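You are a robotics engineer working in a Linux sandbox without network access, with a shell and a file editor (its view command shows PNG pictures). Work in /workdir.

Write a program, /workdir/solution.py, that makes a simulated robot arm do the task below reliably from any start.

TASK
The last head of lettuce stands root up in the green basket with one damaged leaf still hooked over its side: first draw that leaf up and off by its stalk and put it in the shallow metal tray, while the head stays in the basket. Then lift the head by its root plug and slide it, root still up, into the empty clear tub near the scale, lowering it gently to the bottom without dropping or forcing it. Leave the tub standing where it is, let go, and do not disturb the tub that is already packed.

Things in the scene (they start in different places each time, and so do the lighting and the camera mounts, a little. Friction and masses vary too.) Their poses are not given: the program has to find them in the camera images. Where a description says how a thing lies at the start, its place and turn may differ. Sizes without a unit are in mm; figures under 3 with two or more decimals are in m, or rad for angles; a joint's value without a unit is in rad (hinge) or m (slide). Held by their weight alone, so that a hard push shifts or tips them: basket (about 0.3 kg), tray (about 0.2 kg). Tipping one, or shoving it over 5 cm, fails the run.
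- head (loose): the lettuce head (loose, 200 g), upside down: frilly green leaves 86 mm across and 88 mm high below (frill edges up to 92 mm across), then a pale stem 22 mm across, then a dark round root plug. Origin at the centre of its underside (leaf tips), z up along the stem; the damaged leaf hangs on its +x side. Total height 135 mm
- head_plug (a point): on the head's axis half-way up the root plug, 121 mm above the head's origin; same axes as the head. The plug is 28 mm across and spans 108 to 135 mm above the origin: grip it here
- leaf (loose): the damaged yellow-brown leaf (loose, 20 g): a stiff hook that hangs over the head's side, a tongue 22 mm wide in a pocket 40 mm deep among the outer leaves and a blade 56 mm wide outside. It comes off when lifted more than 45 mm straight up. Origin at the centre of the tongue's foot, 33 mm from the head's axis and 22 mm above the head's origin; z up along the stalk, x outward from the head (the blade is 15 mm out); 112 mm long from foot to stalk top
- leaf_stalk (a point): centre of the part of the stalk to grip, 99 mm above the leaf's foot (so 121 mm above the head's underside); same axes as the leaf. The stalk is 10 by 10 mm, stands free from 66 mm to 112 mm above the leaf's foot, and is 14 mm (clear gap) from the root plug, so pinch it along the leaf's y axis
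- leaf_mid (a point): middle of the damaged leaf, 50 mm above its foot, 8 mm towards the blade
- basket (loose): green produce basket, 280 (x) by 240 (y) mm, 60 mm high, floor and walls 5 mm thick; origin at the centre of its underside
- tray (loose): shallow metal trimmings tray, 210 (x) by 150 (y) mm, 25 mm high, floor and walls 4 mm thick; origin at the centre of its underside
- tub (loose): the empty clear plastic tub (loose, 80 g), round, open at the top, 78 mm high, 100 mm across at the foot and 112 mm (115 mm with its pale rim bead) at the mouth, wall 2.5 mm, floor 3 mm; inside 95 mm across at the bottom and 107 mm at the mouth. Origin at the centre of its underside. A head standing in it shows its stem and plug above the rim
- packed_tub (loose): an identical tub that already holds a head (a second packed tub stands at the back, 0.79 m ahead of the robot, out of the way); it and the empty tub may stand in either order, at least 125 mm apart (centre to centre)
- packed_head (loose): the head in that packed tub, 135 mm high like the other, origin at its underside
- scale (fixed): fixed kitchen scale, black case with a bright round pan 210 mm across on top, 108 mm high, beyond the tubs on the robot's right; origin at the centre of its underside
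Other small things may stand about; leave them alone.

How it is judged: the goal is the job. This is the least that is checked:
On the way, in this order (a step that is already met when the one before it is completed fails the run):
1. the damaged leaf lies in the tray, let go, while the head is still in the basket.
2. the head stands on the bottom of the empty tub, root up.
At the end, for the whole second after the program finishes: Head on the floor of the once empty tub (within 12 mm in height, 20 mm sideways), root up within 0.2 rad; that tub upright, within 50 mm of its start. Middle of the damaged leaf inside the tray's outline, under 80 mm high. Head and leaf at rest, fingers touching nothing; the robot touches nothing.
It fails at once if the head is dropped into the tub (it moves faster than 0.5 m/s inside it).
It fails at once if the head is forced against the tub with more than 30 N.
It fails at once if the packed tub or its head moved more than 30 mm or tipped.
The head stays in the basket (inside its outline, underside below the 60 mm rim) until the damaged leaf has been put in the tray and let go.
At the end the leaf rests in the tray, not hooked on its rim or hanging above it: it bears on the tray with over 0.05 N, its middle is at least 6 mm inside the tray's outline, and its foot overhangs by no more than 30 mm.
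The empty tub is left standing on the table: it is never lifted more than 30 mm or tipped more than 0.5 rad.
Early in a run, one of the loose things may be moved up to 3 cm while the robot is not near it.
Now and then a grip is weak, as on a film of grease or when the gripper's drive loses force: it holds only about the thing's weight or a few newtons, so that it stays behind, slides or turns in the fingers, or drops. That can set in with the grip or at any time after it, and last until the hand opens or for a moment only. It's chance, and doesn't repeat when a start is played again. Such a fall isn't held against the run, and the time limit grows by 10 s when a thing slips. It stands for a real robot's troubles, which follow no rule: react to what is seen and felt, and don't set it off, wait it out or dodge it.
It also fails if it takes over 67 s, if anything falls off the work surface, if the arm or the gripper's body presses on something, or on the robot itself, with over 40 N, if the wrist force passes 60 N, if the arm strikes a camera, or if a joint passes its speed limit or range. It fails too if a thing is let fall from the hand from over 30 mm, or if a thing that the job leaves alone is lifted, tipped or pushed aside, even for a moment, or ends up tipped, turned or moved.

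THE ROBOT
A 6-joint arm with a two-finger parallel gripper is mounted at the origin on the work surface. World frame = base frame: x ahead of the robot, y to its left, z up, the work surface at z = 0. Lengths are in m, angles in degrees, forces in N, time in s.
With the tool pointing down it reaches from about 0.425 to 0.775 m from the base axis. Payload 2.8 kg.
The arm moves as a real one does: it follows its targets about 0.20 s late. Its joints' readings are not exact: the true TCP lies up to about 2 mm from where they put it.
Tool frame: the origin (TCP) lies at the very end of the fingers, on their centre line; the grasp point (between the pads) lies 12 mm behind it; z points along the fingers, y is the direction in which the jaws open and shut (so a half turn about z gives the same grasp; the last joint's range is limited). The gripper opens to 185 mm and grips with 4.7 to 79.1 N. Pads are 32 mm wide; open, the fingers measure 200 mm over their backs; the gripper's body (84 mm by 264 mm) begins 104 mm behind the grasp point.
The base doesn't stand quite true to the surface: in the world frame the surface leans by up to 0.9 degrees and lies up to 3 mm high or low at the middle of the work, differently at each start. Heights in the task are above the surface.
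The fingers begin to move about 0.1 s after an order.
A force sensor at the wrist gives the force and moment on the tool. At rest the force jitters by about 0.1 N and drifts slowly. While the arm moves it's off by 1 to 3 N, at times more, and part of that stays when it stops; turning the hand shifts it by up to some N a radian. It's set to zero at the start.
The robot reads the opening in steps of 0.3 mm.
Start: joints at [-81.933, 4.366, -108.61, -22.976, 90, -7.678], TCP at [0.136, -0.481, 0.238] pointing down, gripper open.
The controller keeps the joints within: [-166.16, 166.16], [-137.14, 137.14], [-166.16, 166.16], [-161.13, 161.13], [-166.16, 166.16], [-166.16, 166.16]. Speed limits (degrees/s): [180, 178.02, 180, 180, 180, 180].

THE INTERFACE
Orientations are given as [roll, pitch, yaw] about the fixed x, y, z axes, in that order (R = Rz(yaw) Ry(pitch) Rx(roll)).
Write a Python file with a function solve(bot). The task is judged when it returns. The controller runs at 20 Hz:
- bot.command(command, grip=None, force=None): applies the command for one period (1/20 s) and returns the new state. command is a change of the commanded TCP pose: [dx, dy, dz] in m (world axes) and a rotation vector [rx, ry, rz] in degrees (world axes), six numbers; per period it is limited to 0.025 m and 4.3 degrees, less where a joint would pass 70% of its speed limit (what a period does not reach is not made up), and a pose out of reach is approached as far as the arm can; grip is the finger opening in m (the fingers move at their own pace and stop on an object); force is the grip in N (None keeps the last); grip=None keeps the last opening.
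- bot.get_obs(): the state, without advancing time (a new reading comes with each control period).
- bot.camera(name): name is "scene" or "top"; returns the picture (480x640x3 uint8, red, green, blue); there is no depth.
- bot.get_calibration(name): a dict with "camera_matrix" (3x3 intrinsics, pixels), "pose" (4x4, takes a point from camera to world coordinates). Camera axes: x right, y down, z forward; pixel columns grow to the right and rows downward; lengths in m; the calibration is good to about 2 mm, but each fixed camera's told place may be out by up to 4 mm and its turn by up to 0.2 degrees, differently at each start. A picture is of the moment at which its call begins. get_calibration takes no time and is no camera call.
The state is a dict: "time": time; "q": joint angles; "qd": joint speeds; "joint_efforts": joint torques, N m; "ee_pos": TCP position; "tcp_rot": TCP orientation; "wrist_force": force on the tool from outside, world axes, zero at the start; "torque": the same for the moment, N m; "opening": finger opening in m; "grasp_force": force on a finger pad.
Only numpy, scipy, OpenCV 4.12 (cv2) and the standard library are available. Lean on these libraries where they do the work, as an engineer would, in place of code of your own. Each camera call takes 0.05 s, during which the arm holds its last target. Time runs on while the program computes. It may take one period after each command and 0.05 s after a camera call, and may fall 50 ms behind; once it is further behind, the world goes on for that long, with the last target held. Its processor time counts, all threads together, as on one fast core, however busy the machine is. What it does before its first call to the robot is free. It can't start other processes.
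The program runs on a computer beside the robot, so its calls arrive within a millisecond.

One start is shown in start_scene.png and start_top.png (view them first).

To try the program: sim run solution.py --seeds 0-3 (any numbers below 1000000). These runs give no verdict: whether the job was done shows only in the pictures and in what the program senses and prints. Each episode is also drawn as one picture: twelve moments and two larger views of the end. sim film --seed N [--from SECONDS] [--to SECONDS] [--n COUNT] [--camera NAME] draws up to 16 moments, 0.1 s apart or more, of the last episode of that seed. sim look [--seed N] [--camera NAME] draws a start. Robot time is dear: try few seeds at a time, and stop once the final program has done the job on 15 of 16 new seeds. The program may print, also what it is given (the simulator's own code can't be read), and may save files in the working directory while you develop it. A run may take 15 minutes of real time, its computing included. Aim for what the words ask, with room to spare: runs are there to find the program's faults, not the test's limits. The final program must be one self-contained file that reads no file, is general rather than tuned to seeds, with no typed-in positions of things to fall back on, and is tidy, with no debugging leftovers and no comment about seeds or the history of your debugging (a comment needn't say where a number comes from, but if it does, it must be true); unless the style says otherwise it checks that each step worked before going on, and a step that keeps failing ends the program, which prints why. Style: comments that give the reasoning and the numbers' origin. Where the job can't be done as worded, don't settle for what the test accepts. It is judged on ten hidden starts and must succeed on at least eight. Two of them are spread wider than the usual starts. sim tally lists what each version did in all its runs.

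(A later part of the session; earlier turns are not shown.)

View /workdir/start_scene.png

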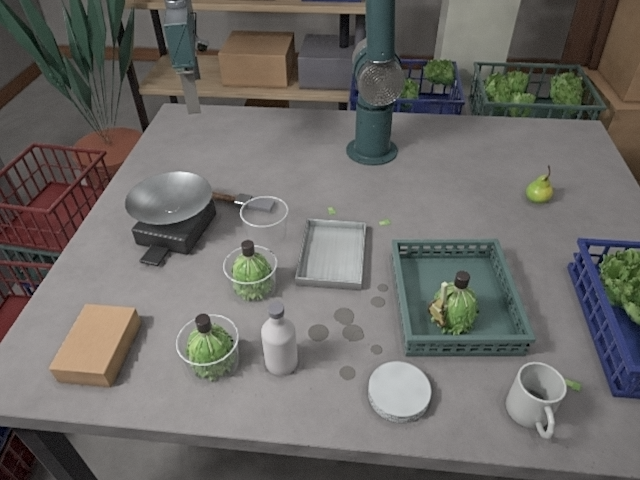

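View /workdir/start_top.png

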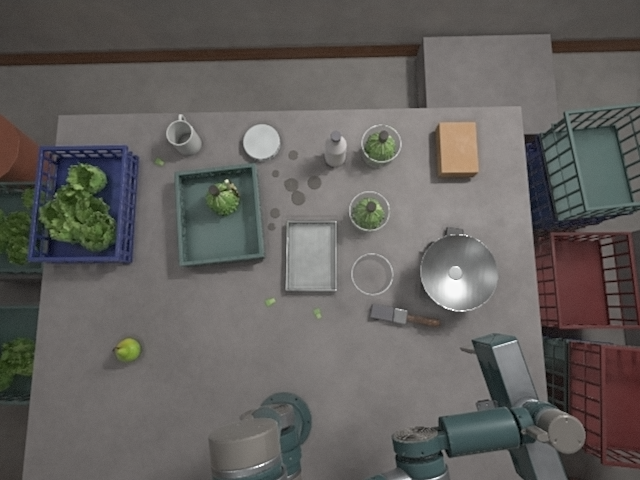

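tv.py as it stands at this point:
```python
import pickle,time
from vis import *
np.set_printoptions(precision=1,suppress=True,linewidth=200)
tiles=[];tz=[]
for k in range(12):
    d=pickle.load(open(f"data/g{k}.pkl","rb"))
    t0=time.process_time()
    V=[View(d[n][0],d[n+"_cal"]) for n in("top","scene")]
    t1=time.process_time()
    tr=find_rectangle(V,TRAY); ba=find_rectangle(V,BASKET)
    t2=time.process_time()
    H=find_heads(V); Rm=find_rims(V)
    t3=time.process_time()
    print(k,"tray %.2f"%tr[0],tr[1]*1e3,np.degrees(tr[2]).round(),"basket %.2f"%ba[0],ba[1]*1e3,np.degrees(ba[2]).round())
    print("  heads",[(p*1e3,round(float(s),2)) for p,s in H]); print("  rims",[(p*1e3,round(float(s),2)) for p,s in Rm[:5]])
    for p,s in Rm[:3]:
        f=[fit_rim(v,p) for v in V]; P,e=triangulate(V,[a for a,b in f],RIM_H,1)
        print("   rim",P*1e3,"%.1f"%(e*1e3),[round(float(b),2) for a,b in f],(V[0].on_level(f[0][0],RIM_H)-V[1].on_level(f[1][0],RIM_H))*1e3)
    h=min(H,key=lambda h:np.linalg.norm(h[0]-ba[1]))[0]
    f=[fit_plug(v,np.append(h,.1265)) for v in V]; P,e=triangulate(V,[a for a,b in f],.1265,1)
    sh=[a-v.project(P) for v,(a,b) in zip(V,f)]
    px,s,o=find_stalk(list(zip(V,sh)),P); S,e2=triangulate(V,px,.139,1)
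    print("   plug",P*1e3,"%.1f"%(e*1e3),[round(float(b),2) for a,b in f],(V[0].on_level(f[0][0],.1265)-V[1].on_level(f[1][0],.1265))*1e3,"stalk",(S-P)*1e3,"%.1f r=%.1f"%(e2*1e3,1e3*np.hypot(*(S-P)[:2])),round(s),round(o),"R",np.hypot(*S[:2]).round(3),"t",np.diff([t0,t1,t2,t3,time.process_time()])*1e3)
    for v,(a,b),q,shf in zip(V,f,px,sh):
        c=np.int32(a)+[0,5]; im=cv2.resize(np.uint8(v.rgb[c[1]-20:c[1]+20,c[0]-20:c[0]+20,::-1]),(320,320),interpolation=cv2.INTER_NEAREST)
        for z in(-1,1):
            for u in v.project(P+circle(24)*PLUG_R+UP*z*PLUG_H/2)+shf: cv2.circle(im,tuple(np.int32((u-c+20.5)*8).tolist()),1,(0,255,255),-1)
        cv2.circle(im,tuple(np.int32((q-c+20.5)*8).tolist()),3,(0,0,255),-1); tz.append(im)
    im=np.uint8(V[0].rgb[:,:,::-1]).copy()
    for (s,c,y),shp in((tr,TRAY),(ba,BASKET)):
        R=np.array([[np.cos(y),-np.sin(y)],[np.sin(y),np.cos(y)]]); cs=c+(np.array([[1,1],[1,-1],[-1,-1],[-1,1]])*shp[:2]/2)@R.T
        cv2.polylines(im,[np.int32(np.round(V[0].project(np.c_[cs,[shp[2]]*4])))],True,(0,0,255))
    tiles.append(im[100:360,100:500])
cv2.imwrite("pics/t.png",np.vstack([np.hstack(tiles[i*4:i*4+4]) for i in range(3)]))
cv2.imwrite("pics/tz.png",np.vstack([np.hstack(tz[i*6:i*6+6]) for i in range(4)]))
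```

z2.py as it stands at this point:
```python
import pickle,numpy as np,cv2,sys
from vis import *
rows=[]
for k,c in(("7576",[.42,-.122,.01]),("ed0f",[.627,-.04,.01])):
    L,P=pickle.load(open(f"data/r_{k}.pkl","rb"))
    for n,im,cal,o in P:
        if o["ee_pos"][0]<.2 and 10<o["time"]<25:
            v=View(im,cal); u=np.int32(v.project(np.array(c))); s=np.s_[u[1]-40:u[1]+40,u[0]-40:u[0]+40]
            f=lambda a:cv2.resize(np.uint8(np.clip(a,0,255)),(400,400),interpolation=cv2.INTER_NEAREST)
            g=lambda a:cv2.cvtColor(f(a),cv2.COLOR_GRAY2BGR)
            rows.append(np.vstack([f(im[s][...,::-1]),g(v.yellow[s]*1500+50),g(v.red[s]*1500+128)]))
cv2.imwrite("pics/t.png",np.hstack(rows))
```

```bash
cd /workdir; cat > solution.py <<'E'
"""Strip the damaged leaf off the lettuce, lay it in the tray, and pack the head in the empty tub.

Each of the two steps is a loop: stand clear, look, and do whatever the pictures say is left to
do. A slip therefore needs no script of its own: the next look finds the thing where it came to
rest. Lengths are in m, angles in rad and forces in N unless a name or comment says otherwise.
"""
from collections import namedtuple
from itertools import product

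import cv2
import numpy as np
from scipy.optimize import least_squares
from scipy.spatial.transform import Rotation

cv2.setNumThreads(1)  # all threads count against the clock, so more of them gain nothing

# Sizes from the task description.
BASKET = (0.280, 0.240, 0.060, 0.005)  # length, width, height, wall and floor
TRAY = (0.210, 0.150, 0.025, 0.004)
RIM_R, RIM_H, TUB_FLOOR = 0.056, 0.077, 0.003  # the middle of the tub's rim bead
FRILL_R, LEAVES_H = 0.046, 0.088
PLUG_R, PLUG_LENGTH, PLUG_H = 0.014, 0.027, 0.121
LEAF_LENGTH = 0.112
PAD_BACK, PAD_WIDTH = 0.012, 0.032  # the grasp point lies PAD_BACK behind the fingertips
BODY_BACK, BODY_HALF = 0.104, (0.042, 0.132)
DT = 0.05

# Link lengths, fitted to logged joint and TCP readings.
SHOULDER_H, SIDE_OFFSET, UPPER_ARM, FOREARM, WRIST_LINK, HAND = (
    0.2636, 0.0668, 0.3639, 0.2775, 0.2123, 0.2797)
# Joint ranges to plan in (degrees). They are narrower than the controller's: they keep the elbow
# and wrist from their singularities, and from folding so far that the arm can touch itself.
JOINTS_MIN = np.array([-160, -60, -150, -115, 25, -155])
JOINTS_MAX = np.array([160, 100, -18, 60, 155, 155])

AREA = (0.22, 0.92, -0.58, 0.58)  # x and y ranges searched: the arm's reach and a border
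UP = np.array([0.0, 0.0, 1.0])
BODY_H = 0.045       # middle of the green part of a head, standing or lying
TRAVEL_H = 0.235     # the fingertips pass 80 mm over the plugs, and do not hide them from the camera
CARRY_H = 0.270      # anything hanging from the hand passes over the plugs
BUMP = 6.0           # twice the 1 to 3 N that the wrist sensor is off by in motion
TRIES = 5

Box = namedtuple("Box", "centre yaw shape")
Head = namedtuple("Head", "plug axis")        # middle of the plug; direction leaves -> root
Leaf = namedtuple("Leaf", "tip axis hooked")  # top of the stalk; direction foot -> stalk


class Failed(Exception):
    """The job cannot go on."""


class Retry(Exception):
    """This try went wrong; let go, look again and have another."""


# ---------------------------------------------------------------------------------- geometry

def unit(v):
    return v / np.linalg.norm(v)


def heading(yaw):
    return np.stack([np.cos(yaw), np.sin(yaw), 0 * yaw], -1)


def bearing(v):
    return np.arctan2(v[1], v[0])


def apart(a, b):
    """Horizontal distance."""
    return np.linalg.norm(np.asarray(a)[..., :2] - np.asarray(b)[..., :2], axis=-1)


def circle(n):
    return heading(np.arange(n) * 2 * np.pi / n)


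def grid(reach, step):
    ticks = np.arange(-reach, reach + step / 2, step)
    return np.stack(np.meshgrid(ticks, ticks), -1).reshape(-1, 2)


def box_axes(box):
    return heading(np.array([box.yaw, box.yaw + np.pi / 2]))


def depth_inside(box, point):
    """How far the point lies inside the box's outline (negative outside)."""
    return np.min(np.array(box.shape[:2]) / 2 - np.abs(box_axes(box) @ (point - box.centre)))


# ------------------------------------------------------------------------------------ vision

def sample(image, pixels):
    """Interpolated values of a one-channel image at an array of pixel positions."""
    rows = np.float32(pixels).reshape(-1, pixels.shape[-2], 2)
    values = cv2.remap(image, rows, None, cv2.INTER_LINEAR, borderMode=cv2.BORDER_REPLICATE)
    return values.reshape(pixels.shape[:-1])


def ramp(x, low, high):
    return np.clip((x - low) / (high - low), 0, 1)


class View:
    """One picture with its calibration, and colour maps that depend little on the lighting."""

    def __init__(self, rgb, calibration):
        self.K = np.array(calibration["camera_matrix"], float)
        placement = np.array(calibration["pose"], float)
        self.R, self.eye = placement[:3, :3], placement[:3, 3]
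        # Most of the work area is bare grey table, so its median is the light's colour and level.
        table = np.median(self.plan(rgb, 0.0, 0.02).reshape(-1, 3), axis=0)
        rgb = np.float32(rgb) * np.float32(128 / table)
        r, g, b = cv2.split(rgb)
        self.light = np.log((r + g + b) / 3 + 20)  # in logs, an edge is as strong in shade as in light
        self.pale = np.minimum(r, g) + b
        r, g, b = cv2.split(cv2.GaussianBlur(rgb, (0, 0), 0.7))
        total = r + g + b + 30
        self.red, yellow = (r - g) / total, (g - b) / total
        # Lettuce lacks both red and blue, the basket only red, the damaged leaf only blue.
        self.green = ramp(yellow, 0.05, 0.09) * ramp(-self.red, 0.025, 0.05)
        self.tan = ramp(yellow, 0.008, 0.03) * ramp(self.red, -0.045, -0.025)

    def project(self, points):
        c = (np.asarray(points) - self.eye) @ (self.R @ self.K.T)
        return c[..., :2] / c[..., 2:]

    def ray(self, pixel):
        return unit(self.R @ np.linalg.solve(self.K, [*pixel, 1.0]))

    def on_level(self, pixel, z):
        ray = self.ray(pixel)
        return self.eye + ray * (z - self.eye[2]) / ray[2]

    def pixels_per_m(self, point):
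        return self.K[0, 0] / np.linalg.norm(point - self.eye)

    def plan(self, image, z, step, area=AREA):
        """The image redrawn to scale on the level z: rows run along x, columns along y."""
        x0, x1, y0, y1 = area
        to_ray = np.array([[0, step, x0], [step, 0, y0], [0, 0, z]]) - np.outer(self.eye, UP)
        size = (round((y1 - y0) / step), round((x1 - x0) / step))
        return cv2.warpPerspective(image, self.K @ self.R.T @ to_ray, size,
                                   flags=cv2.INTER_LINEAR | cv2.WARP_INVERSE_MAP,
                                   borderMode=cv2.BORDER_REPLICATE)


def peaks(score, step, z, least):
    """World points of a plan's local maxima above `least`, best first and over 60 mm apart."""
    rows, cols = np.nonzero((score >= cv2.dilate(score, np.ones((9, 9)))) & (score > least))
    found = []
    for i in np.argsort(-score[rows, cols]):
        point = np.array([AREA[0] + rows[i] * step, AREA[2] + cols[i] * step, z])
        if all(apart(point, other) > 0.06 for other in found):
            found.append(point)
    return found


def triangulate(views, pixels, z, z_doubt=0.004):
    """Best point from the cameras' rays and an expected height, and the worse ray's miss.

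    A ray is good to about 3 mm (4 mm and 0.2 degrees at worst), and a height to about 4 mm (the
    surface's lean and offset), so neither is taken as exact.
    """
    rays = [view.ray(pixel) for view, pixel in zip(views, pixels)]

    def misses(point):
        return np.array([np.cross(ray, point - view.eye) for view, ray in zip(views, rays)])

    point = least_squares(lambda p: np.append(misses(p) / 0.003, (p[2] - z) / z_doubt),
                          views[0].on_level(pixels[0], z)).x
    return point, np.linalg.norm(misses(point), axis=1).max()


def find_box(views, shape, near=None):
    """The rectangle of this shape whose four rim edges all show, or None.

    Edges count whichever side is brighter, because glare can turn tray or basket white.
    """
    length, width, height, wall = shape
    step, cap = 0.003, 0.06  # the cap keeps one glaring edge from outweighing three faint ones
    area = AREA if near is None else (near[0] - 0.21, near[0] + 0.21, near[1] - 0.21, near[1] + 0.21)
    plans = [view.plan(view.light, height, step, area) for view in views]
    slopes = [(cv2.Sobel(p, -1, 0, 1) / 8, cv2.Sobel(p, -1, 1, 0) / 8) for p in plans]
    rows, cols = plans[0].shape
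    a, b = round((length - wall) / 2 / step), round((width - wall) / 2 / step)
    best, box = 0.25, None  # real rims score about 0.5
    for degrees in range(-45, 46, 3):
        c, s = float(np.cos(np.radians(degrees))), float(np.sin(np.radians(degrees)))
        edge = sum(np.minimum(np.abs(c * gx + s * gy), cap) - np.minimum(np.abs(c * gy - s * gx), cap)
                   for gx, gy in slopes) / (cap * len(views))
        turn = cv2.getRotationMatrix2D((cols / 2, rows / 2), -degrees, 1)
        edge = cv2.warpAffine(edge, turn, (cols, rows))
        ends, sides = cv2.blur(edge, (2 * b, 3)), cv2.blur(-edge, (3, 2 * a))
        four = np.stack([np.roll(ends, a, 0), np.roll(ends, -a, 0),
                         np.roll(sides, b, 1), np.roll(sides, -b, 1)])
        _, score, _, where = cv2.minMaxLoc((four.min(0) + four.mean(0)) / 2)
        if score > best:
            col, row = cv2.invertAffineTransform(turn) @ [*where, 1]
            centre = np.array([area[0] + row * step, area[2] + col * step, 0.0])
            best, box = score, Box(centre, np.radians(degrees), shape)
    return box


def radii(reach, step):
    """Distance from the middle for each cell of a square filter kernel."""
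    n = round(reach / step)
    return np.hypot(*np.mgrid[-n:n + 1, -n:n + 1]) * step


def find_greens(top):
    """Centres of the lone head-sized green patches."""
    step = 0.004
    r = radii(0.08, step)
    disc, border = r < 0.04, (r > 0.06) & (r < 0.08)
    kernel = np.float32(disc / disc.sum() - border / border.sum())
    return peaks(cv2.filter2D(top.plan(top.green, BODY_H, step), -1, kernel), step, BODY_H, 0.3)


def find_rims(views):
    """Rough centres of the tubs' rims: the bead is a thin pale ring, the clear wall hardly shows."""
    step = 0.002
    off = np.abs(radii(RIM_R + 0.012, step) - RIM_R)
    on, beside = np.exp(-(off / 0.003) ** 2), np.exp(-((off - 0.009) / 0.002) ** 2)
    kernel = np.float32(on / on.sum() - beside / beside.sum())
    scores = []
    for view in views:
        lines = ramp(cv2.morphologyEx(view.light, cv2.MORPH_TOPHAT, np.ones((5, 5))), 0, 0.15)
        score = cv2.filter2D(view.plan(lines, RIM_H, step), -1, kernel)
        scores.append(cv2.dilate(score, np.ones((7, 7))))  # the cameras may disagree by 12 mm
    # Rims score 0.3 to 0.7, other things under 0.2.
    return peaks(cv2.GaussianBlur(np.min(scores, 0), (0, 0), 2), step, RIM_H, 0.22)


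def fit_rim(views, rough):
    """The rim's centre, fitted in each picture and triangulated."""
    ring, pixels = circle(90), []
    for view in views:
        light, centre = cv2.GaussianBlur(view.light, (0, 0), 0.5), np.array([*rough[:2], RIM_H])
        for reach, step in ((0.016, 0.001), (0.0015, 0.00025)):
            tried = centre + np.pad(grid(reach, step), ((0, 0), (0, 1)))
            on, inner, outer = (sample(light, view.project(tried[:, None] + ring * (RIM_R + d)))
                                for d in (0, -0.005, 0.005))
            centre = tried[np.tanh((on - np.maximum(inner, outer)) / 0.25).mean(1).argmax()]
        pixels.append(view.project(centre))
    return triangulate(views, pixels, RIM_H)[0]


def fit_plug(view, centre, axis, reach):
    """Slide the plug's outline over the picture; return the best pixel and its score.

    The plug is redder than what is around it, and darker unless its top catches a lamp.
    """
    across = unit(np.cross(axis, view.eye - centre))
    ring = circle(24)[:, :2] @ np.array([across, np.cross(axis, across)]) * PLUG_R
    pixel = view.project(centre)
    ends = np.vstack([ring + axis * PLUG_LENGTH / 2, ring - axis * PLUG_LENGTH / 2])
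    hull = cv2.convexHull(np.float32(view.project(centre + ends) - pixel))[:, 0]
    hull = np.vstack([hull, hull[:1]])
    along = np.append(0, np.cumsum(np.linalg.norm(np.diff(hull, axis=0), axis=1)))
    spaced = np.linspace(0, along[-1], 40, endpoint=False)
    edge = np.stack([np.interp(spaced, along, c) for c in hull.T], 1)
    out = (np.roll(edge, -1, 0) - np.roll(edge, 1, 0))[:, ::-1] * [1, -1]
    out *= (np.sign((out * edge).sum(1)) / np.linalg.norm(out, axis=1))[:, None]
    for span, step in ((reach * view.pixels_per_m(centre), 0.7), (0.6, 0.15)):
        at = (pixel + grid(span, step))[:, None]
        darker = sample(view.light, at + edge + out) - sample(view.light, at + edge - out)
        redder = sample(view.red, at + edge - 1.5 * out) - sample(view.red, at + edge + 1.5 * out)
        not_green = ramp(sample(view.red, at + edge / 2), -0.03, 0.01) - 0.5
        score = (np.tanh(np.maximum(darker, -darker / 2) / 0.5) + np.tanh(redder / 0.08) + not_green).mean(1)
        pixel = at[score.argmax(), 0]
    return pixel, score.max()


def find_standing_plug(views, body):
    """The plug of a head that stands with its green part at `body`, or None."""
    top, scene = views
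    z = PLUG_H + BASKET[3]
    above, above_score = fit_plug(top, np.array([*body[:2], z]), UP, 0.018)
    side, side_score = fit_plug(scene, top.on_level(above, z), UP, 0.018)
    plug, miss = triangulate(views, [above, side], z + 0.002)
    return plug if min(above_score, side_score) > 0.5 and miss < 0.009 else None


def fit_body(views, rough):
    """Middle of a head's green part, by mean shift in both pictures."""
    pixels = []
    for view in views:
        disc = grid(0.052, 0.002)
        disc = disc[np.linalg.norm(disc, axis=1) < 0.052] * view.pixels_per_m(rough)
        pixel = view.project(rough)
        for _ in range(6):
            weight = sample(view.green, pixel + disc) + 1e-6
            pixel = pixel + weight @ disc / weight.sum()
        pixels.append(pixel)
    return triangulate(views, pixels, BODY_H + BASKET[3], 0.008)[0]


def find_head(views, rough):
    """The pose of the loose head, whether it stands, leans or lies."""
    plug = find_standing_plug(views, rough)
    if plug is not None:
        return Head(plug, UP)
    body, tried = fit_body(views, rough), []
    for rise, out in product(np.radians([-15, 5, 25, 45, 65]), circle(24)):
        axis = out * np.cos(rise) + UP * np.sin(rise)
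        fits = [fit_plug(view, body + axis * (PLUG_H - BODY_H), axis, 0.008) for view in views]
        # The leaves can hide the plug from the slanting camera, so that one counts for less.
        tried.append((fits[0][1] + 0.5 * max(fits[1][1], 0.4), axis, fits))
    _, axis, ((above, above_score), (side, side_score)) = max(tried, key=lambda t: t[0])
    if above_score < 0.4:
        raise Retry("the head's plug is not to be seen")
    if side_score > 0.5:
        plug = triangulate(views, [above, side], body[2] + axis[2] * (PLUG_H - BODY_H), 0.015)[0]
    else:
        plug = views[0].on_level(above, body[2])
    return Head(plug, unit(plug - body))


def find_hooked_leaf(views, plug):
    """The leaf on the head, or None. Its cut stalk top is a bright dot in both pictures."""
    # Hanging on its hook the leaf leans out about 5 degrees, which puts the top some 43 mm from the
    # axis (measured) instead of 33, and a few mm above the middle of the plug.
    out, rise = np.meshgrid(np.arange(0.029, 0.054, 0.002), np.arange(0.0, 0.019, 0.003))
    tips = plug + circle(120)[:, None] * out.reshape(-1, 1) + UP * rise.reshape(-1, 1)
    dots = [cv2.GaussianBlur(v.pale, (0, 0), 1.0) - cv2.GaussianBlur(v.pale, (0, 0), 3.0) for v in views]
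    # Widening the dots by a pixel lets the two cameras disagree a little.
    score = np.sqrt(np.prod([np.maximum(sample(cv2.dilate(dot, np.ones((3, 3))), v.project(tips)), 0)
                             for v, dot in zip(views, dots)], 0))
    # Glints on wet leaves are dots too, but they have no tan stalk and blade below them.
    below = tips[:, :, None] - UP * np.linspace(0.005, 0.075, 6)[:, None]
    score *= np.mean([sample(v.tan, v.project(below)).mean(-1) for v in views], 0) + 0.5
    if score.max() < HOOKED_SCORE:
        return None
    rough, pixels = tips.reshape(-1, 3)[score.argmax()], []
    for view, dot in zip(views, dots):
        around = view.project(rough) + grid(2.5, 0.125)
        value = sample(dot, around)
        weight = np.maximum(value - 0.8 * value.max(), 0)
        pixels.append(weight @ around / weight.sum())
    tip = triangulate(views, pixels, plug[2] + 0.008)[0]
    lean = np.arcsin(np.clip((apart(tip, plug) - 0.033) / LEAF_LENGTH, 0.01, 0.2))
    return Leaf(tip, heading(bearing(tip - plug)) * np.sin(lean) + UP * np.cos(lean), True)


HOOKED_SCORE = 0


def leaf_pattern():
    """Points (along, across) about the leaf's middle, weighted + on the leaf and - just beside it."""
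    along = np.arange(-0.052, 0.056, 0.008)
    half = np.interp(along, [-0.056, -0.035, 0.010, 0.015], [0.014, 0.026, 0.008, 0.004])
    on = [(a, k * h) for a, h in zip(along, half) for k in (-0.6, 0, 0.6)]
    beside = [(a, k * (h + 0.009)) for a, h in zip(along, half) for k in (-1, 1)]
    beside += [(0.064, 0), (0.070, 0), (-0.064, -0.006), (-0.064, 0.006)]
    return np.array(on + beside), np.append(np.full(len(on), 1 / len(on)), np.full(len(beside), -1 / len(beside)))


def find_loose_leaf(views, tans):
    """The leaf off the head, or None, given a map of leaf-coloured pixels for each view."""
    pattern, weight = leaf_pattern()
    top, step, z = views[0], 0.003, 0.015
    plan, best = top.plan(tans[0], z, step), (0.0, None)
    for ahead in circle(24)[:, :2]:
        kernel = np.zeros((51, 51), np.float32)
        cells = np.int32(np.round(pattern @ [ahead, ahead[::-1] * [-1, 1]] / step)) + 25
        np.add.at(kernel, tuple(cells.T), weight)
        _, score, _, (col, row) = cv2.minMaxLoc(cv2.filter2D(plan, -1, kernel))
        if score > best[0]:
            best = (score, np.array([AREA[0] + row * step, AREA[2] + col * step, z]))
    if best[1] is None:
        return None

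    # It may lean on a wall or on the head, so refine in 3-D. A change of height moves it along the
    # top camera's ray, which leaves the match just found in place.
    ray = top.ray(top.project(best[1]))
    shifts = np.array([[1, 0, 0], [0, 1, 0], ray / ray[2]])
    near = np.arange(-1, 2)
    stages = [(near * 0.009, near * 0.009, np.arange(4) * 0.014, np.arange(24) * np.pi / 12, np.arange(-1, 5) * 0.35)]
    stages += [(near * s, near * s, near * 1.5 * s, near * 30 * s, near * 40 * s) for s in (0.004, 0.004, 0.002, 0.001)]
    state = np.zeros(5)
    for stage in stages:
        tried = state + np.array(list(product(*stage)))
        middle = best[1] + tried[:, :3] @ shifts
        axis = heading(tried[:, 3]) * np.cos(tried[:, 4:]) + UP * np.sin(tried[:, 4:])
        points = middle[:, None] + pattern @ np.stack([axis, heading(tried[:, 3] + np.pi / 2)], 1)
        score = sum(share * sample(tan, view.project(points)) @ weight
                    for share, view, tan in zip((0.6, 0.4), views, tans))
        score[middle[:, 2] - np.abs(axis[:, 2]) * LEAF_LENGTH / 2 < -0.008] = -1  # through the table
        i = score.argmax()
        state = tried[i]
    return Leaf(middle[i] + axis[i] * LEAF_LENGTH / 2, axis[i], False) if score[i] > 0.3 else None


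def shift_seen(before, after, point):
    """How far the lettuce around `point` has shifted between two pictures from one camera."""
    scale = before.pixels_per_m(point)
    pixel, size = tuple(before.project(point)), round(0.11 * scale)
    border = round(0.04 * scale)
    match = cv2.matchTemplate(cv2.getRectSubPix(after.green, (size + 2 * border,) * 2, pixel),
                              cv2.getRectSubPix(before.green, (size, size), pixel), cv2.TM_CCOEFF_NORMED)
    return np.linalg.norm(np.subtract(cv2.minMaxLoc(match)[3], border)) / scale


class Bench:
    """What is where, as last seen with the arm standing clear."""

    def __init__(self, views):
        self.basket, self.tray = find_box(views, BASKET), find_box(views, TRAY)
        if self.basket is None or self.tray is None:
            raise Failed("the basket or the tray is not to be seen")
        greens = find_greens(views[0])
        self.other_greens = [g for g in greens if depth_inside(self.basket, g) < 0]
        if len(self.other_greens) == len(greens):
            raise Failed("there is no head in the basket")
        # What is leaf-coloured outside the basket now (wood, cardboard, fruit) is not the leaf.
        self.not_leaf = []
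        for view in views:
            mask = cv2.dilate(view.tan, np.ones((5, 5)))
            corners = np.vstack([self.outline(self.basket) + UP * z for z in (0, 0.15)])
            cv2.fillConvexPoly(mask, cv2.convexHull(np.int32(view.project(corners))), 0)
            self.not_leaf.append(mask)
        self.tub = None
        self.update(views)

    def update(self, views):
        self.views = views
        self.basket = find_box(views, BASKET, self.basket.centre) or self.basket
        self.tray = find_box(views, TRAY, self.tray.centre) or self.tray
        top, rims = views[0], find_rims(views)
        if self.tub is None:
            inside = np.pad(grid(0.025, 0.005), ((0, 0), (0, 1))) - UP * 0.02
            mine = [r for r in rims if sample(top.green, top.project(r + inside)).mean() < 0.15]
            if not mine:
                raise Failed("no empty tub is to be seen")
        else:  # a tub may have been moved 30 mm, and the next is at least 125 mm away
            mine = [r for r in rims if apart(r, self.tub) < 0.05] or [self.tub]
        self.tub = fit_rim(views, mine[0])

        greens = find_greens(top)
        self.other_greens = [min([g for g in greens if apart(g, old) < 0.045] or [old], key=lambda g: apart(g, old))
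                             for old in self.other_greens]
        new = [g for g in greens if all(apart(g, old) > 0.045 for old in self.other_greens)]
        self.body = new[0] if new else None

    def head(self):
        if self.body is None:
            raise Retry("the head is not to be seen")
        return find_head(self.views, self.body)

    def loose_leaf(self):
        return find_loose_leaf(self.views, [v.tan * (1 - mask) for v, mask in zip(self.views, self.not_leaf)])

    def surface(self):
        """Height of the table, from the tub's rim."""
        return self.tub[2] - RIM_H

    def floor(self, point):
        """Height of what a thing at this place lies on."""
        return self.surface() + sum(b.shape[3] for b in (self.basket, self.tray) if depth_inside(b, point) > 0)

    @staticmethod
    def outline(box):
        corners = np.array([[1, 1], [1, -1], [-1, -1], [-1, 1], [1, 1]]) * box.shape[:2] / 2
        return box.centre + np.vstack([np.linspace(a, b, 30) for a, b in zip(corners, corners[1:])]) @ box_axes(box)

    def obstacles(self, with_head):
        """Points on the things that the hand must not hit."""
        ring = circle(24)
        points = [self.outline(b) + UP * b.shape[2] * k for b in (self.basket, self.tray) for k in (0.5, 1)]
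        points += [ring * RIM_R + [*tub[:2], RIM_H] for tub in [self.tub] + self.other_greens]
        # A head's outline as (radius, height above the table): frill, shoulder, stem and plug.
        profile = [(FRILL_R, 0.02), (FRILL_R, 0.06), (0.03, 0.085), (PLUG_R, 0.11), (PLUG_R, 0.14)]
        for body in self.other_greens + ([self.body] if with_head and self.body is not None else []):
            points += [ring * r + [*body[:2], z] for r, z in profile]
        return np.vstack(points) + UP * self.surface()


# ------------------------------------------------------------------------------------ motion

def pose(point, yaw, lean=0.0):
    """A pose of the hand: the grasp point; the yaw of the pads' width; and how far the hand leans
    from upright towards that direction, about the line on which the jaws close."""
    return np.array([*point, yaw, lean], float)


def at_height(p, z):
    return pose([*p[:2], z], *p[3:])


def orientation(poses):
    poses = np.asarray(poses)
    return Rotation.from_euler("xyz", np.stack([np.full(poses.shape[:-1], np.pi), poses[..., 4], poses[..., 3]], -1))


def joints(poses):
    """Inverse kinematics in degrees, elbow up. Out of reach shows as a straight elbow."""
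    R = orientation(poses).as_matrix()
    x, z = R[:, :, 0], R[:, :, 2]
    wrist = poses[:, :3] + (PAD_BACK - HAND) * z
    q1 = bearing(wrist.T) - np.arcsin(np.minimum(SIDE_OFFSET / np.hypot(*wrist.T[:2]), 1))
    out, side = heading(q1), heading(q1 + np.pi / 2)
    link = np.cross(z, side)
    link /= np.linalg.norm(link, axis=1, keepdims=True)
    end = wrist - WRIST_LINK * link
    r, h = (end * out).sum(1), end[:, 2] - SHOULDER_H
    bend = np.arccos(np.clip((r * r + h * h - UPPER_ARM ** 2 - FOREARM ** 2) / (2 * UPPER_ARM * FOREARM), -1, 1))
    q2 = np.arctan2(r, h) - np.arctan2(FOREARM * np.sin(bend), UPPER_ARM + FOREARM * np.cos(bend))
    q4 = np.arctan2((link * out).sum(1), link[:, 2]) - q2 - bend
    q5 = np.arccos(-(side * z).sum(1))
    q6 = np.arctan2((x * np.cross(z, link)).sum(1), (x * link).sum(1))
    return np.degrees(np.stack([q1, q2, -bend, q4, q5, q6], 1))


def joint_room(poses):
    """Degrees between the nearest joint and the end of its planning range (negative beyond)."""
    q = joints(poses)
    return min((q - JOINTS_MIN).min(), (JOINTS_MAX - q).min())


def clearance(poses, opening, points):
    """Least distance from the points to the fingers or the gripper's body, both taken as boxes."""
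    local = (points - poses[:, None, :3]) @ orientation(poses).as_matrix()
    finger = 0.010  # thickness: the tips are 7.5 mm (200 over their backs, 185 between), the roots more
    boxes = [((PAD_WIDTH / 2, opening / 2 + finger), -BODY_BACK, PAD_BACK), (BODY_HALF, -HAND, -BODY_BACK)]
    return min(np.linalg.norm(local - np.clip(local, [-x, -y, back], [x, y, front]), axis=-1).min()
               for (x, y), back, front in boxes)


def half_turns(yaw, point):
    """The two yaws that give the same grasp, each as (yaw, 1 or -1 for reversed), with the one that
    turns the last joint least coming first."""
    here = bearing(point)
    both = [(here + (yaw + turn - here + np.pi) % (2 * np.pi) - np.pi, sign) for turn, sign in ((0, 1), (np.pi, -1))]
    return sorted(both, key=lambda b: abs(b[0] - here))


def line(start, goal):
    return np.linspace(start, goal, 12)


def sweep(start, goal):
    """A path that curves around the base, so as never to come closer to it than its ends."""
    path = np.linspace(start, goal, 24)
    radius = np.linspace(np.hypot(*start[:2]), np.hypot(*goal[:2]), len(path))
    path[:, :2] = radius[:, None] * heading(np.linspace(bearing(start), bearing(goal), len(path)))[:, :2]
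    return path


class Arm:
    """Smooth moves along paths of poses, watching the grip and the wrist force on the way."""

    def __init__(self, bot):
        self.bot, self.obs = bot, bot.get_obs()
        self.tcp, self.turn = self.measured()
        self.target = pose(self.point(), np.radians(self.obs["tcp_rot"][2]))
        self.home = self.target.copy()  # from its start the arm hides nothing from either camera
        self.opening = self.force = self.held_width = None
        self.upward = [self.obs["wrist_force"][2]]

    def measured(self):
        return np.array(self.obs["ee_pos"]), Rotation.from_euler("xyz", self.obs["tcp_rot"], degrees=True)

    def point(self):
        tcp, turn = self.measured()
        return tcp - PAD_BACK * turn.apply(UP)

    def step(self, target):
        turn = orientation(target)
        tcp = target[:3] + PAD_BACK * turn.apply(UP)
        change = np.append(tcp - self.tcp, (turn * self.turn.inv()).as_rotvec(degrees=True))
        self.obs = self.bot.command(change, grip=self.opening, force=self.force)
        self.target, self.tcp, self.turn = target, tcp, turn
        self.upward.append(self.obs["wrist_force"][2])
        if self.held_width and self.obs["opening"] < self.held_width / 2:
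            self.held_width = None
            raise Retry("it slipped out of the fingers")

    def wait(self, seconds):
        for _ in range(round(seconds / DT)):
            self.step(self.target)

    def push(self, readings):
        """Upward force on the hand, averaged over the last readings."""
        return np.mean(self.upward[-readings:])

    def follow(self, path, speed, stop_at=None):
        """Move along the path. Halt, and return True, if the upward force passes `stop_at`."""
        # 1.2 rad/s and 95 degrees/s at a joint stay under the controller's caps (1.5 and 125), so
        # that no part of a command is lost.
        steps = np.diff(path, axis=0)
        times = np.max([np.linalg.norm(steps[:, :3], axis=1) / speed, np.linalg.norm(steps[:, 3:], axis=1) / 1.2,
                        np.abs(np.diff(joints(path), axis=0)).max(1) / 95], 0)
        times = np.append(0, np.cumsum(times + 1e-6))
        ease = np.hanning(round(min(0.15 + speed, 0.5) / DT) + 2)[1:-1]
        rate = np.convolve(np.ones(int(np.ceil(times[-1] / DT))), ease)
        for t in np.cumsum(rate) / rate.sum() * times[-1]:
            self.step(np.array([np.interp(t, times, c) for c in path.T]))
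            if stop_at is not None and self.push(1) > stop_at:
                # The target runs 0.2 s ahead of the arm: take it back, or the arm presses on.
                self.step(pose(self.point(), *self.target[3:]))
                return True
        return False

    def move(self, goal, speed, stop_at=None):
        return self.follow(line(self.target, goal), speed, stop_at)

    def swing(self, goal, speed=0.55):
        self.follow(sweep(self.target, goal), speed)

    def rise(self, z, speed=0.2):
        if z > self.target[2]:
            self.move(at_height(self.target, z), speed)

    def reach_down(self, goal):
        """Descend through what should be free space: briskly, then gently for the last 40 mm."""
        limit = self.push(4) + BUMP
        if (self.move(at_height(goal, min(goal[2] + 0.04, self.target[2])), 0.15, limit)
                or self.move(goal, 0.07, limit)):
            raise Retry("the hand met something on the way down")
        self.wait(0.25)

    def feel_down(self, z):
        """Lower until something bears the hand or its load, which is expected at height z.

        Returns how far above z that was.
        """
        self.wait(0.35)
        free = self.push(4)
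        # The expected height is good to about 8 mm; the 28 mm around it are taken at a crawl.
        for depth, speed in ((z + 0.014, 0.05), (z - 0.014, 0.014)):
            while self.target[2] > depth + 1e-4 and self.move(at_height(self.target, depth), speed, free + 3.0):
                self.wait(0.2)
                if self.push(3) > free + 2.0:  # still there at rest, so no mere error of motion
                    return self.target[2] - z
        return self.target[2] - z

    def grasp(self, width, force):
        self.opening, self.force = 0.0, force
        self.wait(0.65)
        if not 0.6 * width < self.obs["opening"] < width + 0.012:
            raise Retry(f"the fingers closed to {1000 * self.obs['opening']:.0f} mm, not {1000 * width:.0f}")
        self.held_width = width

    def release(self):
        """Open by 12 mm a side: enough to come away clean, too little to reach a neighbour."""
        self.held_width, self.opening = None, self.obs["opening"] + 0.024
        self.wait(0.4)

    def stand_clear(self):
        self.rise(TRAVEL_H)
        self.swing(self.home)
        self.wait(0.3)
        tcp, turn = self.measured()
        if np.linalg.norm(tcp - self.tcp) > 0.006:  # the controller cut some command short
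            self.wait(0.4)
            self.tcp, self.turn = self.measured()
            self.wait(0.5)

    def view(self, name):
        return View(self.bot.camera(name), self.bot.get_calibration(name))

    def look(self):
        return [self.view("top"), self.view("scene")]


# ---------------------------------------------------------------------------------- the leaf

STALK_WIDTH, STALK_OPENING = 0.010, 0.036


def best_plan(plans, what):
    """The cheapest of (cost, plan) pairs."""
    if not plans:
        raise Failed(f"no safe way to {what}")
    return min(plans, key=lambda p: p[0])[1]


def approach(arm, bench, grasp, opening):
    """Go above the grasp, and make sure that the head was not moved since it was seen."""
    arm.opening = opening
    arm.swing(at_height(grasp, TRAVEL_H))
    arm.wait(0.2)
    if shift_seen(bench.views[1], arm.view("scene"), bench.body) > 0.003:
        raise Retry("the head has been moved")


def plan_leaf_grasp(bench, leaf):
    """Pose for pinching the stalk, and the pinch's distance from the leaf's foot."""
    if leaf.hooked:
        # The jaws close along the leaf's y axis. Centred on the leaning stalk, the 32 mm pads stay
        # 10 mm from the plug; 15 mm below the top, the tips stay 19 mm above the blade.
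        point = leaf.tip - leaf.axis * 0.015
        return pose(point, half_turns(bearing(leaf.axis), point)[0][0]), LEAF_LENGTH - 0.015
    points, plans = bench.obstacles(with_head=True), []
    for back, skew, lean in product((0.025, 0.012), (0, -0.3, 0.3), (0, -0.3, 0.3, -0.6, 0.6)):
        point = leaf.tip - leaf.axis * back
        # A stalk on the floor is taken with the fingers' lowest corner just above that floor.
        point[2] = max(point[2], bench.floor(point) + tip_drop(lean) + 0.001)
        grasp = pose(point, half_turns(bearing(leaf.axis) + skew, point)[0][0], lean)
        path = np.linspace(grasp, at_height(grasp, TRAVEL_H), 5)
        room = clearance(path, STALK_OPENING, points)
        if room > 0.001 and joint_room(path) > 0:
            cost = abs(lean) + 2 * abs(skew) - 5 * back - 150 * min(room, 0.015)
            plans.append((cost, (grasp, LEAF_LENGTH - back)))
    return best_plan(plans, "pick up the fallen leaf")


def tip_drop(lean):
    """How far the fingers' lowest corner lies below the grasp point."""
    return PAD_BACK * np.cos(lean) + PAD_WIDTH / 2 * abs(np.sin(lean))


def plan_laying(bench, grasp, leaf, length):
    """Path that lays the held leaf down in the tray, starting where its foot meets the floor.

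    Let go upright, the leaf would topple 100 mm. Nor can the hand turn it flat: that much lean
    folds the arm onto itself. So the foot is set down aslant, and the hand sinks on an arc about
    it while the stalk pivots in a light pinch.
    """
    slant = np.arctan2(leaf.axis @ heading(grasp[3]), leaf.axis[2])  # measured as the hand's lean is
    points, plans = bench.obstacles(with_head=True), []
    floor = bench.surface() + TRAY[3]
    senses = (1, -1) if abs(slant) < 0.3 else (np.sign(slant),)
    for sense, turn, aside in product(senses, (0, -0.3, 0.3, np.pi / 2), (0, -0.015, 0.015, -0.028, 0.028)):
        for yaw, _ in half_turns(bench.tray.yaw + turn, bench.tray.centre):
            ahead = sense * heading(yaw)
            foot = bench.tray.centre + aside * heading(yaw + np.pi / 2) - ahead * 0.06 + UP * floor
            # At 30 degrees the foot has leverage to pivot the stalk. At 68 the gripper's body is
            # still above the plugs, and the leaf's middle within 20 mm of the floor.
            first = max(sense * slant, np.radians(30))
            lean = grasp[4] + sense * first - slant
            if first < np.radians(68):
                path = np.array([pose(foot + length * (ahead * np.sin(a) + UP * np.cos(a)), yaw, lean * k)
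                                 for a, k in zip(np.linspace(first, np.radians(68), 6), np.linspace(1, 0, 6))])
            else:  # picked up lying: put it down as it was, with 5 mm for the doubt in the floor
                height = max(length * np.cos(first), tip_drop(lean)) + 0.005
                path = np.array([pose(foot + length * ahead + UP * height, yaw, lean)] * 2)
            spare = min(depth_inside(bench.tray, foot + ahead * a + heading(yaw + np.pi / 2) * b)
                        for a, b in ((0, 0.028), (0, -0.028), (LEAF_LENGTH, 0)))
            ease = joint_room(np.vstack([at_height(path[0], 0.2), path, at_height(path[-1], TRAVEL_H)]))
            if spare > 0.012 and ease > 0:
                room = clearance(path[[0, len(path) // 2, -1]], STALK_OPENING, points)
                cost = (0.2 * abs(yaw - grasp[3]) - 20 * min(spare, 0.04) - 0.03 * min(ease, 25)
                        - 100 * min(room, 0.02))
                if room > 0.003:
                    plans.append((cost, path))
    return best_plan(plans, "lay the leaf in the tray")


def move_leaf(arm, bench, leaf):
    grasp, length = plan_leaf_grasp(bench, leaf)
    if leaf.hooked:
        approach(arm, bench, grasp, STALK_OPENING)
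        arm.reach_down(grasp)
    else:
        arm.opening = STALK_OPENING
        arm.swing(at_height(grasp, TRAVEL_H))
        arm.wait(0.2)
        on_floor = bench.floor(grasp[:3]) + tip_drop(grasp[4])
        if grasp[2] > on_floor + 0.015:
            arm.reach_down(grasp)
        else:  # the stalk is only 10 mm thick, so find the floor by touch
            arm.reach_down(at_height(grasp, on_floor + 0.03))
            arm.feel_down(on_floor)
            arm.rise(arm.target[2] + 0.002)
    arm.grasp(STALK_WIDTH, 15)
    arm.rise(arm.target[2] + 0.055, 0.08)  # straight up and slowly for the 45 mm that unhook it
    arm.rise(CARRY_H)

    # The tray may have been moved since the first look; the arm now leaves it in view.
    tray = find_box(arm.look(), TRAY, bench.tray.centre)
    if tray is not None and apart(tray.centre, bench.tray.centre) < 0.04 and depth_inside(tray, grasp[:3]) < -0.1:
        bench.tray = tray
    path = plan_laying(bench, grasp, leaf, length)
    arm.swing(at_height(path[0], 0.2), 0.4)
    arm.move(at_height(path[0], path[0, 2] + 0.035), 0.15)
    arm.force = 4.7  # the lightest grip: about 2 N on the foot then turns the stalk
    arm.follow(np.vstack([arm.target, path]), 0.06, arm.push(4) + 2 * BUMP)
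    arm.wait(0.25)
    arm.release()


def leaf_in_tray(bench, leaf):
    """Lying, with the foot inside the walls and the stalk no further out than the rim."""
    foot = leaf.tip - leaf.axis * LEAF_LENGTH
    return (depth_inside(bench.tray, foot) > 0 and depth_inside(bench.tray, leaf.tip) > -0.005
            and depth_inside(bench.tray, (foot + leaf.tip) / 2) > 0.015 and leaf.axis[2] < 0.7)


def next_leaf_move(bench):
    """What to do about the leaf, or None if it lies in the tray."""
    loose = bench.loose_leaf()
    if loose is not None and leaf_in_tray(bench, loose):
        return None
    plug = None if bench.body is None else find_standing_plug(bench.views, bench.body)
    leaf = (None if plug is None else find_hooked_leaf(bench.views, plug)) or loose
    if leaf is None:
        raise Retry("the leaf is not to be seen")
    return lambda arm: move_leaf(arm, bench, leaf)


# ---------------------------------------------------------------------------------- the head

PLUG_OPENING = 0.060
GRIP_BELOW = 0.005  # grip this far below the plug's middle, for more length to slide before a drop
# The grip for setting down. The 2 N head cannot slip in it, but the pads (friction about 0.9)
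# slide at 13 N, well before the head could be forced with 30 N.
LIGHT_GRIP = 7.0


def plan_carry(bench, start, hang):
    """Path to above the tub. `hang` is the distance from the grasp point to the head's underside.

    It stays low and bends around the packed tub, so that a head that slips has the least way to
    fall and nothing to fall on. At 120 mm it clears the scale, and the rims with 40 mm to spare.
    """
    z = bench.surface() + hang + 0.12
    straight = np.linspace(at_height(start, z), pose([*bench.tub[:2], z], start[3]), 30)
    plans = []
    for bulge, lateness in product(np.arange(-0.2, 0.21, 0.02), (1, 2, 4)):
        path = straight.copy()
        path[:, 0] += bulge * np.sin(np.pi * np.linspace(0, 1, len(path)) ** lateness)
        gap = min([apart(path, green).min() for green in bench.other_greens], default=1)
        # Keep to where the hand can point down, and short of the things along the far edge.
        if (gap > 0.075 and apart(path, [0, 0]).min() > min(0.415, apart(straight[[0, -1]], [0, 0]).min() - 0.005)
                and path[:, 0].max() < max(0.68, straight[:, 0].max() + 0.001)):
            plans.append((apart(path[1:], path[:-1]).sum() - 8 * min(gap, 0.12), path))
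    if plans:
        return best_plan(plans, "carry the head")
    return sweep(at_height(straight[0], z + 0.045), at_height(straight[-1], z + 0.045))  # over the top


def set_down_in_basket(arm, bench, stand):
    arm.swing(at_height(stand, arm.target[2]), 0.3)
    arm.move(at_height(stand, stand[2] + 0.04), 0.15)
    arm.force = LIGHT_GRIP
    arm.feel_down(stand[2])
    arm.release()


def stand_head_up(arm, bench, head):
    """Take a toppled head by its plug, turn it root up and stand it in the basket.

    A quarter turn is too much lean for the arm, so it is shared: the hand leans towards the root
    to grasp, and the other way to set down.
    """
    slant = np.arccos(head.axis[2])
    points, plans = bench.obstacles(with_head=False), []
    place = bench.basket.centre + UP * (bench.floor(bench.basket.centre) + PLUG_H)
    for (yaw, sense), share in product(half_turns(bearing(head.axis), head.plug), np.arange(0.1, 1.01, 0.1)):
        lean = sense * share * slant
        # The fingertips keep 4 mm from the floor, and stay nearer the plug's free end than the leaves.
        point = head.plug + head.axis * 0.002
        point[2] = max(point[2], bench.floor(point) + tip_drop(lean) + 0.004)
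        grasp = pose(point, yaw, lean)
        down = np.linspace(grasp, at_height(grasp, TRAVEL_H), 4)
        room = clearance(down, PLUG_OPENING, points)
        if abs(lean) > 1.05 or room < 0.003 or joint_room(down) < 0:
            continue
        # Up to 20 degrees may be left over: the head rights itself from that when it is set down.
        for turn, left in product(np.arange(-2.4, 2.5, 0.4), (0, 0.35)):
            stand = pose(place, bearing(place) + turn, lean - sense * max(slant - left, share * slant))
            above = at_height(stand, TRAVEL_H)
            ease = joint_room(np.vstack([sweep(down[-1], above)[::3], above, stand]))
            if ease > 0 and abs(stand[4]) < 1.05:
                cost = (abs(share - 0.5) + 0.2 * abs(stand[3] - yaw) + 4 * left - 0.05 * min(ease, 15)
                        - 100 * min(room, 0.015))
                plans.append((cost, (grasp, stand)))
    grasp, stand = best_plan(plans, "stand the fallen head up")
    approach(arm, bench, grasp, PLUG_OPENING)
    arm.reach_down(grasp)
    arm.grasp(2 * PLUG_R, 45)  # held sideways, the head twists the pads with 0.15 N m
    arm.rise(TRAVEL_H, 0.15)
    set_down_in_basket(arm, bench, stand)


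def pack_head(arm, bench, head):
    # With the jaws closing along y, the cameras' error along x is left in the grip, and then
    # cancels against their like error at the tub.
    grasp = pose(head.plug - UP * GRIP_BELOW, 0.0)
    hang = PLUG_H - GRIP_BELOW
    approach(arm, bench, grasp, PLUG_OPENING)
    arm.reach_down(grasp)
    arm.grasp(2 * PLUG_R, 25)
    path = plan_carry(bench, grasp, hang)
    arm.rise(path[0, 2], 0.12)
    arm.follow(path, 0.3)
    arm.force = LIGHT_GRIP
    # The floor is met up to 30 mm early if the plug has slid in the pads, the rim 75 mm early.
    if arm.feel_down(bench.surface() + TUB_FLOOR + hang) > 0.04:
        print("the head met the rim; taking it back for a new grip")
        arm.force = 25
        arm.rise(CARRY_H + 0.02)
        place = bench.basket.centre
        set_down_in_basket(arm, bench, pose(place + UP * (bench.floor(place) + hang), 0.0))
    else:
        arm.release()


def next_head_move(bench):
    """What to do about the head, or None if it stands on the tub's floor."""
    plug = find_standing_plug(bench.views, bench.tub)
    # A head left on the wall or the rim would show its plug off centre or too high.
    if (plug is not None and apart(plug, bench.tub) < 0.014
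            and abs(plug[2] - (bench.surface() + TUB_FLOOR + PLUG_H)) < 0.010):
        return None
    head = bench.head()
    move = pack_head if head.axis[2] > np.cos(0.15) else stand_head_up
    return lambda arm: move(arm, bench, head)


# ----------------------------------------------------------------------------------- the job

def see_through(arm, bench, name, next_move):
    """Make moves until a look from the clear position shows that the step is done."""
    for tries_left in range(TRIES, -1, -1):
        try:
            move = next_move(bench)
            if move is None:
                print(f"{name}: done at {arm.obs['time']:.1f} s")
                return
            if not tries_left:
                break
            move(arm)
        except Retry as trouble:
            print(f"{name}: {trouble} ({arm.obs['time']:.1f} s)")
            if arm.opening == 0:
                arm.release()
        arm.stand_clear()
        bench.update(arm.look())
    raise Failed(f"'{name}' is still not done after {TRIES} tries")


def solve(bot):
    arm = Arm(bot)
    try:
        bench = Bench(arm.look())
        see_through(arm, bench, "leaf into tray", next_leaf_move)
        see_through(arm, bench, "head into tub", next_head_move)
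    except Failed as reason:
        print(f"Stopped: {reason}")
E
cat > tv.py <<'E'
import pickle,time,glob,sys,re
src=open("solution.py").read().replace("    if score.max() < HOOKED_SCORE:","    DBG['hook']=(round(float(score.max())),round(float(score.max(1)[np.abs((np.arange(120)-score.max(1).argmax()+60)%120-60)>8].max())))\n    if score.max() < HOOKED_SCORE:").replace("    return plug if min(","    DBG['plug']=np.round([above_score,side_score,miss*1e3],2).tolist()\n    return plug if min(").replace("    return Leaf(middle[i]","    DBG['loose']=round(float(score[i]),2)\n    return Leaf(middle[i]")
DBG={}; exec(src)
np.set_printoptions(precision=0,suppress=True,linewidth=200)
def rep(b,plan=True):
    DBG.clear(); t=time.process_time()
    l=b.loose_leaf(); t1=time.process_time(); p=find_standing_plug(b.views,b.body) if b.body is not None else None; t2=time.process_time()
    h=find_hooked_leaf(b.views,p) if p is not None else None; t3=time.process_time()
    print("   ",DBG,"body",None if b.body is None else b.body*1e3,"plug",None if p is None else (p*1e3,(p-fit_body(b.views,b.body))*1e3),"hook",h and (h.tip-p)*1e3,"loose",l and (l.tip*1e3,l.axis*100,bool(leaf_in_tray(b,l))),"ms",np.diff([t,t1,t2,t3])*1e3)
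    return l,p,h
if __name__=="__main__":
  for k in range(12):
    d=pickle.load(open(f"data/g{k}.pkl","rb"))
    t0=time.process_time()
    b=Bench([View(d[n][0],d[n+"_cal"]) for n in("top","scene")])
    print(k,"tub",b.tub*1e3,"tray",b.tray.centre*1e3,"others",[g[:2]*1e3 for g in b.other_greens],round(time.process_time()-t0,2))
    l,p,h=rep(b); t0=time.process_time()
    g,ln=plan_leaf_grasp(b,h); P=plan_laying(b,g,h,ln); t1=time.process_time()
    C=plan_carry(b,pose(p,0),.116)
    print("    lay",P[0]*[1e3,1e3,1e3,57,57],P[-1]*[1e3,1e3,1e3,57,57],round(joint_room(P)),round(1e3*clearance(P,.036,b.obstacles(True))),"carry gap",round(1e3*min(apart(C,g).min() for g in b.other_greens)),round(C[0,2],3),round(joint_room(C)),np.diff([t0,t1,time.process_time()])*1e3)
  for k in("7576","ed0f"):
    L,P=pickle.load(open(f"data/r_{k}.pkl","rb")); P=[View(p[1],p[2]) for p in P if p[3]["ee_pos"][0]<.2]
    b=Bench(P[:2])
    for i in range(2,len(P),2): b.update(P[i:i+2]); rep(b)
E
python3 tv.py | sed 's/array//g'
```

```text
0 tub [ 595. -354.   82.] tray [ 561. -146.    0.] others [([ 760., -272.]), ([ 404., -320.]), ([556., 576.])] 0.23
    {'loose': 0.69, 'plug': [1.07, 0.89, 5.1], 'hook': (155, 45)} body [632.  92.  45.] plug (([640.,  94., 136.]), ([ 6.,  5., 90.])) hook [34. 26. 11.] loose (([647., 119., 122.]), ([-39.,  -4.,  92.]), False) ms [139.   7.  12.]
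    lay [ 549. -146.   93.    3.   25.] [ 591. -144.   46.    3.    0.] 45 47 carry gap 156 0.241 49 [37.  4.]
1 tub [ 536. -366.   75.] tray [ 420. -113.    0.] others [([ 772., -260.]), ([ 584., -220.]), ([548., 576.])] 0.19
    {'loose': 0.49, 'plug': [1.09, 1.09, 3.66], 'hook': (210, 66)} body [544. 264.  45.] plug (([554., 274., 125.]), ([ 9., 11., 83.])) hook [41. -4.  7.] loose (([543., 281., 114.]), ([-65.,   0.,  76.]), False) ms [126.   6.  12.]
    lay [ 409. -113.   86.    0.   25.] [ 450. -113.   38.    0.    0.] 13 47 carry gap 131 0.234 33 [35.  4.]
2 tub [ 592. -353.   77.] tray [469. -22.   0.] others [([ 796., -260.]), ([ 436., -224.]), ([608., 576.])] 0.2
    {'loose': 0.64, 'plug': [0.73, 1.31, 2.52], 'hook': (200, 42)} body [404. 304.  45.] plug (([412., 307., 132.]), ([ 5., -7., 94.])) hook [ 17. -40.   9.] loose (([412., 239.,  91.]), ([-33., -50.,  80.]), False) ms [137.   6.  13.]
    lay [457. -22.  88.   0.  35.] [499. -22.  41.   0.   0.] 21 47 carry gap 130 0.236 38 [32.  4.]
3 tub [ 547. -329.   76.] tray [499.   4.   0.] others [([ 672., -268.]), ([ 828., -272.]), ([540., 548.]), ([604., 576.])] 0.19
    {'loose': 0.57, 'plug': [0.96, 1.52, 2.02], 'hook': (176, 43)} body [352. 268.  45.] plug (([359., 279., 125.]), ([ 3., -9., 97.])) hook [ 31. -30.   8.] loose (([379., 223.,  98.]), ([-20., -46.,  87.]), False) ms [130.   6.  12.]
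    lay [487.   4.  87.   3.  25.] [529.   6.  39.   3.   0.] 27 47 carry gap 137 0.235 27 [34.  5.]
4 tub [ 531. -347.   79.] tray [627. -40.   0.] others [([ 748., -284.]), ([ 408., -212.]), ([540., 544.]), ([608., 576.]), ([704., 572.])] 0.18
    {'loose': 0.63, 'plug': [0.75, 0.96, 2.83], 'hook': (195, 38)} body [544. 284.  45.] plug (([555., 294., 131.]), ([ 4., -6., 94.])) hook [ 29. -35.   9.] loose (([586., 261., 129.]), ([ -5.,  -2., 100.]), False) ms [126.   6.  12.]
    lay [616. -41.  90.   3.  24.] [657. -38.  42.   3.   0.] 45 47 carry gap 128 0.238 47 [37.  5.]
5 tub [ 594. -244.   76.] tray [534. -33.   0.] others [([ 784., -296.]), ([ 436., -252.]), ([556., 576.])] 0.19
    {'loose': 0.63, 'plug': [0.86, 0.94, 0.99], 'hook': (207, 50)} body [584. 216.  45.] plug (([594., 216., 130.]), ([ 4., -7., 96.])) hook [ 17. -40.   9.] loose (([619., 179., 129.]), ([16.,  5., 99.]), False) ms [130.   7.  12.]
    lay [522. -34.  87.   3.  24.] [564. -31.  39.   3.   0.] 35 47 carry gap 159 0.235 57 [34.  5.]
6 tub [ 705. -149.   76.] tray [ 518. -130.    0.] others [([ 800., -264.]), ([ 508., -300.]), ([600., 576.]), ([536., 552.]), ([708., 568.])] 0.19
    {'loose': 0.73, 'plug': [0.62, 0.7, 0.62], 'hook': (186, 39)} body [560. 124.  45.] plug (([573., 132., 128.]), ([ 8., -4., 86.])) hook [ 38. -18.   8.] loose (([619., 116., 129.]), ([  3.,   1., 100.]), False) ms [126.   7.  13.]
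    lay [ 506. -130.   87.    3.   25.] [ 548. -128.   39.    3.    0.] 34 24 carry gap 150 0.235 41 [38.  6.]
7 tub [ 389. -295.   78.] tray [ 469. -130.    0.] others [([ 800., -308.]), ([ 668., -252.]), ([548., 576.])] 0.2
    {'loose': 0.71, 'plug': [1.03, 1.27, 1.71], 'hook': (198, 62)} body [536. 172.  45.] plug (([543., 183., 131.]), ([ 3.,  7., 91.])) hook [33. 27. 10.] loose (([578., 212., 129.]), ([ -3.,  -1., 100.]), False) ms [125.   6.  12.]
    lay [ 457. -130.   89.    0.   25.] [ 499. -130.   41.    0.    0.] 24 47 carry gap 252 0.237 33 [35.  5.]
8 tub [ 553. -327.   76.] tray [513.  23.   0.] others [([ 776., -328.]), ([ 400., -312.]), ([540., 552.]), ([604., 576.]), ([720., 576.])] 0.19
    {'loose': 0.43, 'plug': [0.84, 0.88, 0.61], 'hook': (240, 62)} body [496. 228.  45.] plug (([504., 244., 127.]), ([ 7.,  6., 85.])) hook [ 40. -11.   6.] loose (([536., 218.,  87.]), ([-34., -55.,  76.]), False) ms [118.   6.  11.]
    lay [501.  22.  87.   3.  25.] [543.  25.  39.   3.   0.] 30 47 carry gap 152 0.235 43 [35.  6.]
9 tub [ 673. -188.   79.] tray [508. -55.   0.] others [([ 768., -320.]), ([ 452., -240.]), ([612., 576.]), ([544., 560.]), ([724., 572.])] 0.19
    {'loose': 0.68, 'plug': [1.4, 1.19, 1.87], 'hook': (276, 54)} body [604. 212.  45.] plug (([619., 220., 131.]), ([ 5.,  5., 98.])) hook [18. 37.  8.] loose (([635., 252., 128.]), ([-17., -12.,  98.]), False) ms [121.   7.  12.]
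    lay [496. -56.  90.   3.  26.] [538. -54.  42.   3.   0.] 30 47 carry gap 163 0.238 48 [35.  6.]
10 tub [ 600. -260.   76.] tray [519. -94.   0.] others [([ 756., -272.]), ([ 452., -292.]), ([608., 576.])] 0.2
    {'loose': 0.79, 'plug': [0.91, 0.83, 2.37], 'hook': (206, 35)} body [596. 112.  45.] plug (([610., 119., 129.]), ([ 7.,  4., 94.])) hook [31. 30.  9.] loose (([642., 149., 129.]), ([ -6.,  -3., 100.]), False) ms [127.   7.  11.]
    lay [507. -94.  87.   3.  25.] [549. -92.  40.   3.   0.] 33 47 carry gap 151 0.235 60 [32.  4.]
11 tub [ 327. -291.   76.] tray [ 420. -122.    0.] others [([ 820., -312.]), ([ 604., -228.]), ([532., 544.]), ([600., 576.]), ([696., 576.])] 0.19
    {'loose': 0.57, 'plug': [1.18, 1.14, 2.75], 'hook': (236, 33)} body [556. 264.  45.] plug (([573., 274., 125.]), ([  6.,  -8., 104.])) hook [ 21. -38.   7.] loose (([579., 220.,  93.]), ([-31., -35.,  89.]), False) ms [132.   8.  13.]
    lay [ 409. -122.   87.   -3.   25.] [ 450. -124.   39.   -3.    0.] 14 47 carry gap 228 0.235 26 [42.  6.]
    {'loose': 0.69, 'plug': [1.19, 0.96, 2.63], 'hook': (38, 34)} body [540. 264.  45.] plug (([549., 274., 127.]), ([ 4.,  2., 96.])) hook [ -8. -28.   3.] loose (([ 453., -118.,   82.]), ([66., -4., 75.]), False) ms [118.   6.  12.]
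    {'loose': 0.72, 'plug': [1.07, 1.42, 3.15], 'hook': (41, 40)} body [ 528. -356.   45.] plug (([ 540., -364.,  124.]), ([ 9., -1., 80.])) hook [ 18. -32.   1.] loose (([ 453., -118.,   82.]), ([66., -4., 75.]), False) ms [120.   6.  12.]
    {'loose': 0.79, 'plug': [0.66, 0.83, 2.71], 'hook': (35, 33)} body [544. 284.  45.] plug (([552., 293., 132.]), ([ 3.,  2., 91.])) hook [ -8. -31.  10.] loose (([571., -42.,  -7.]), ([-91.,  -3., -42.]), True) ms [123.   6.  11.]
```

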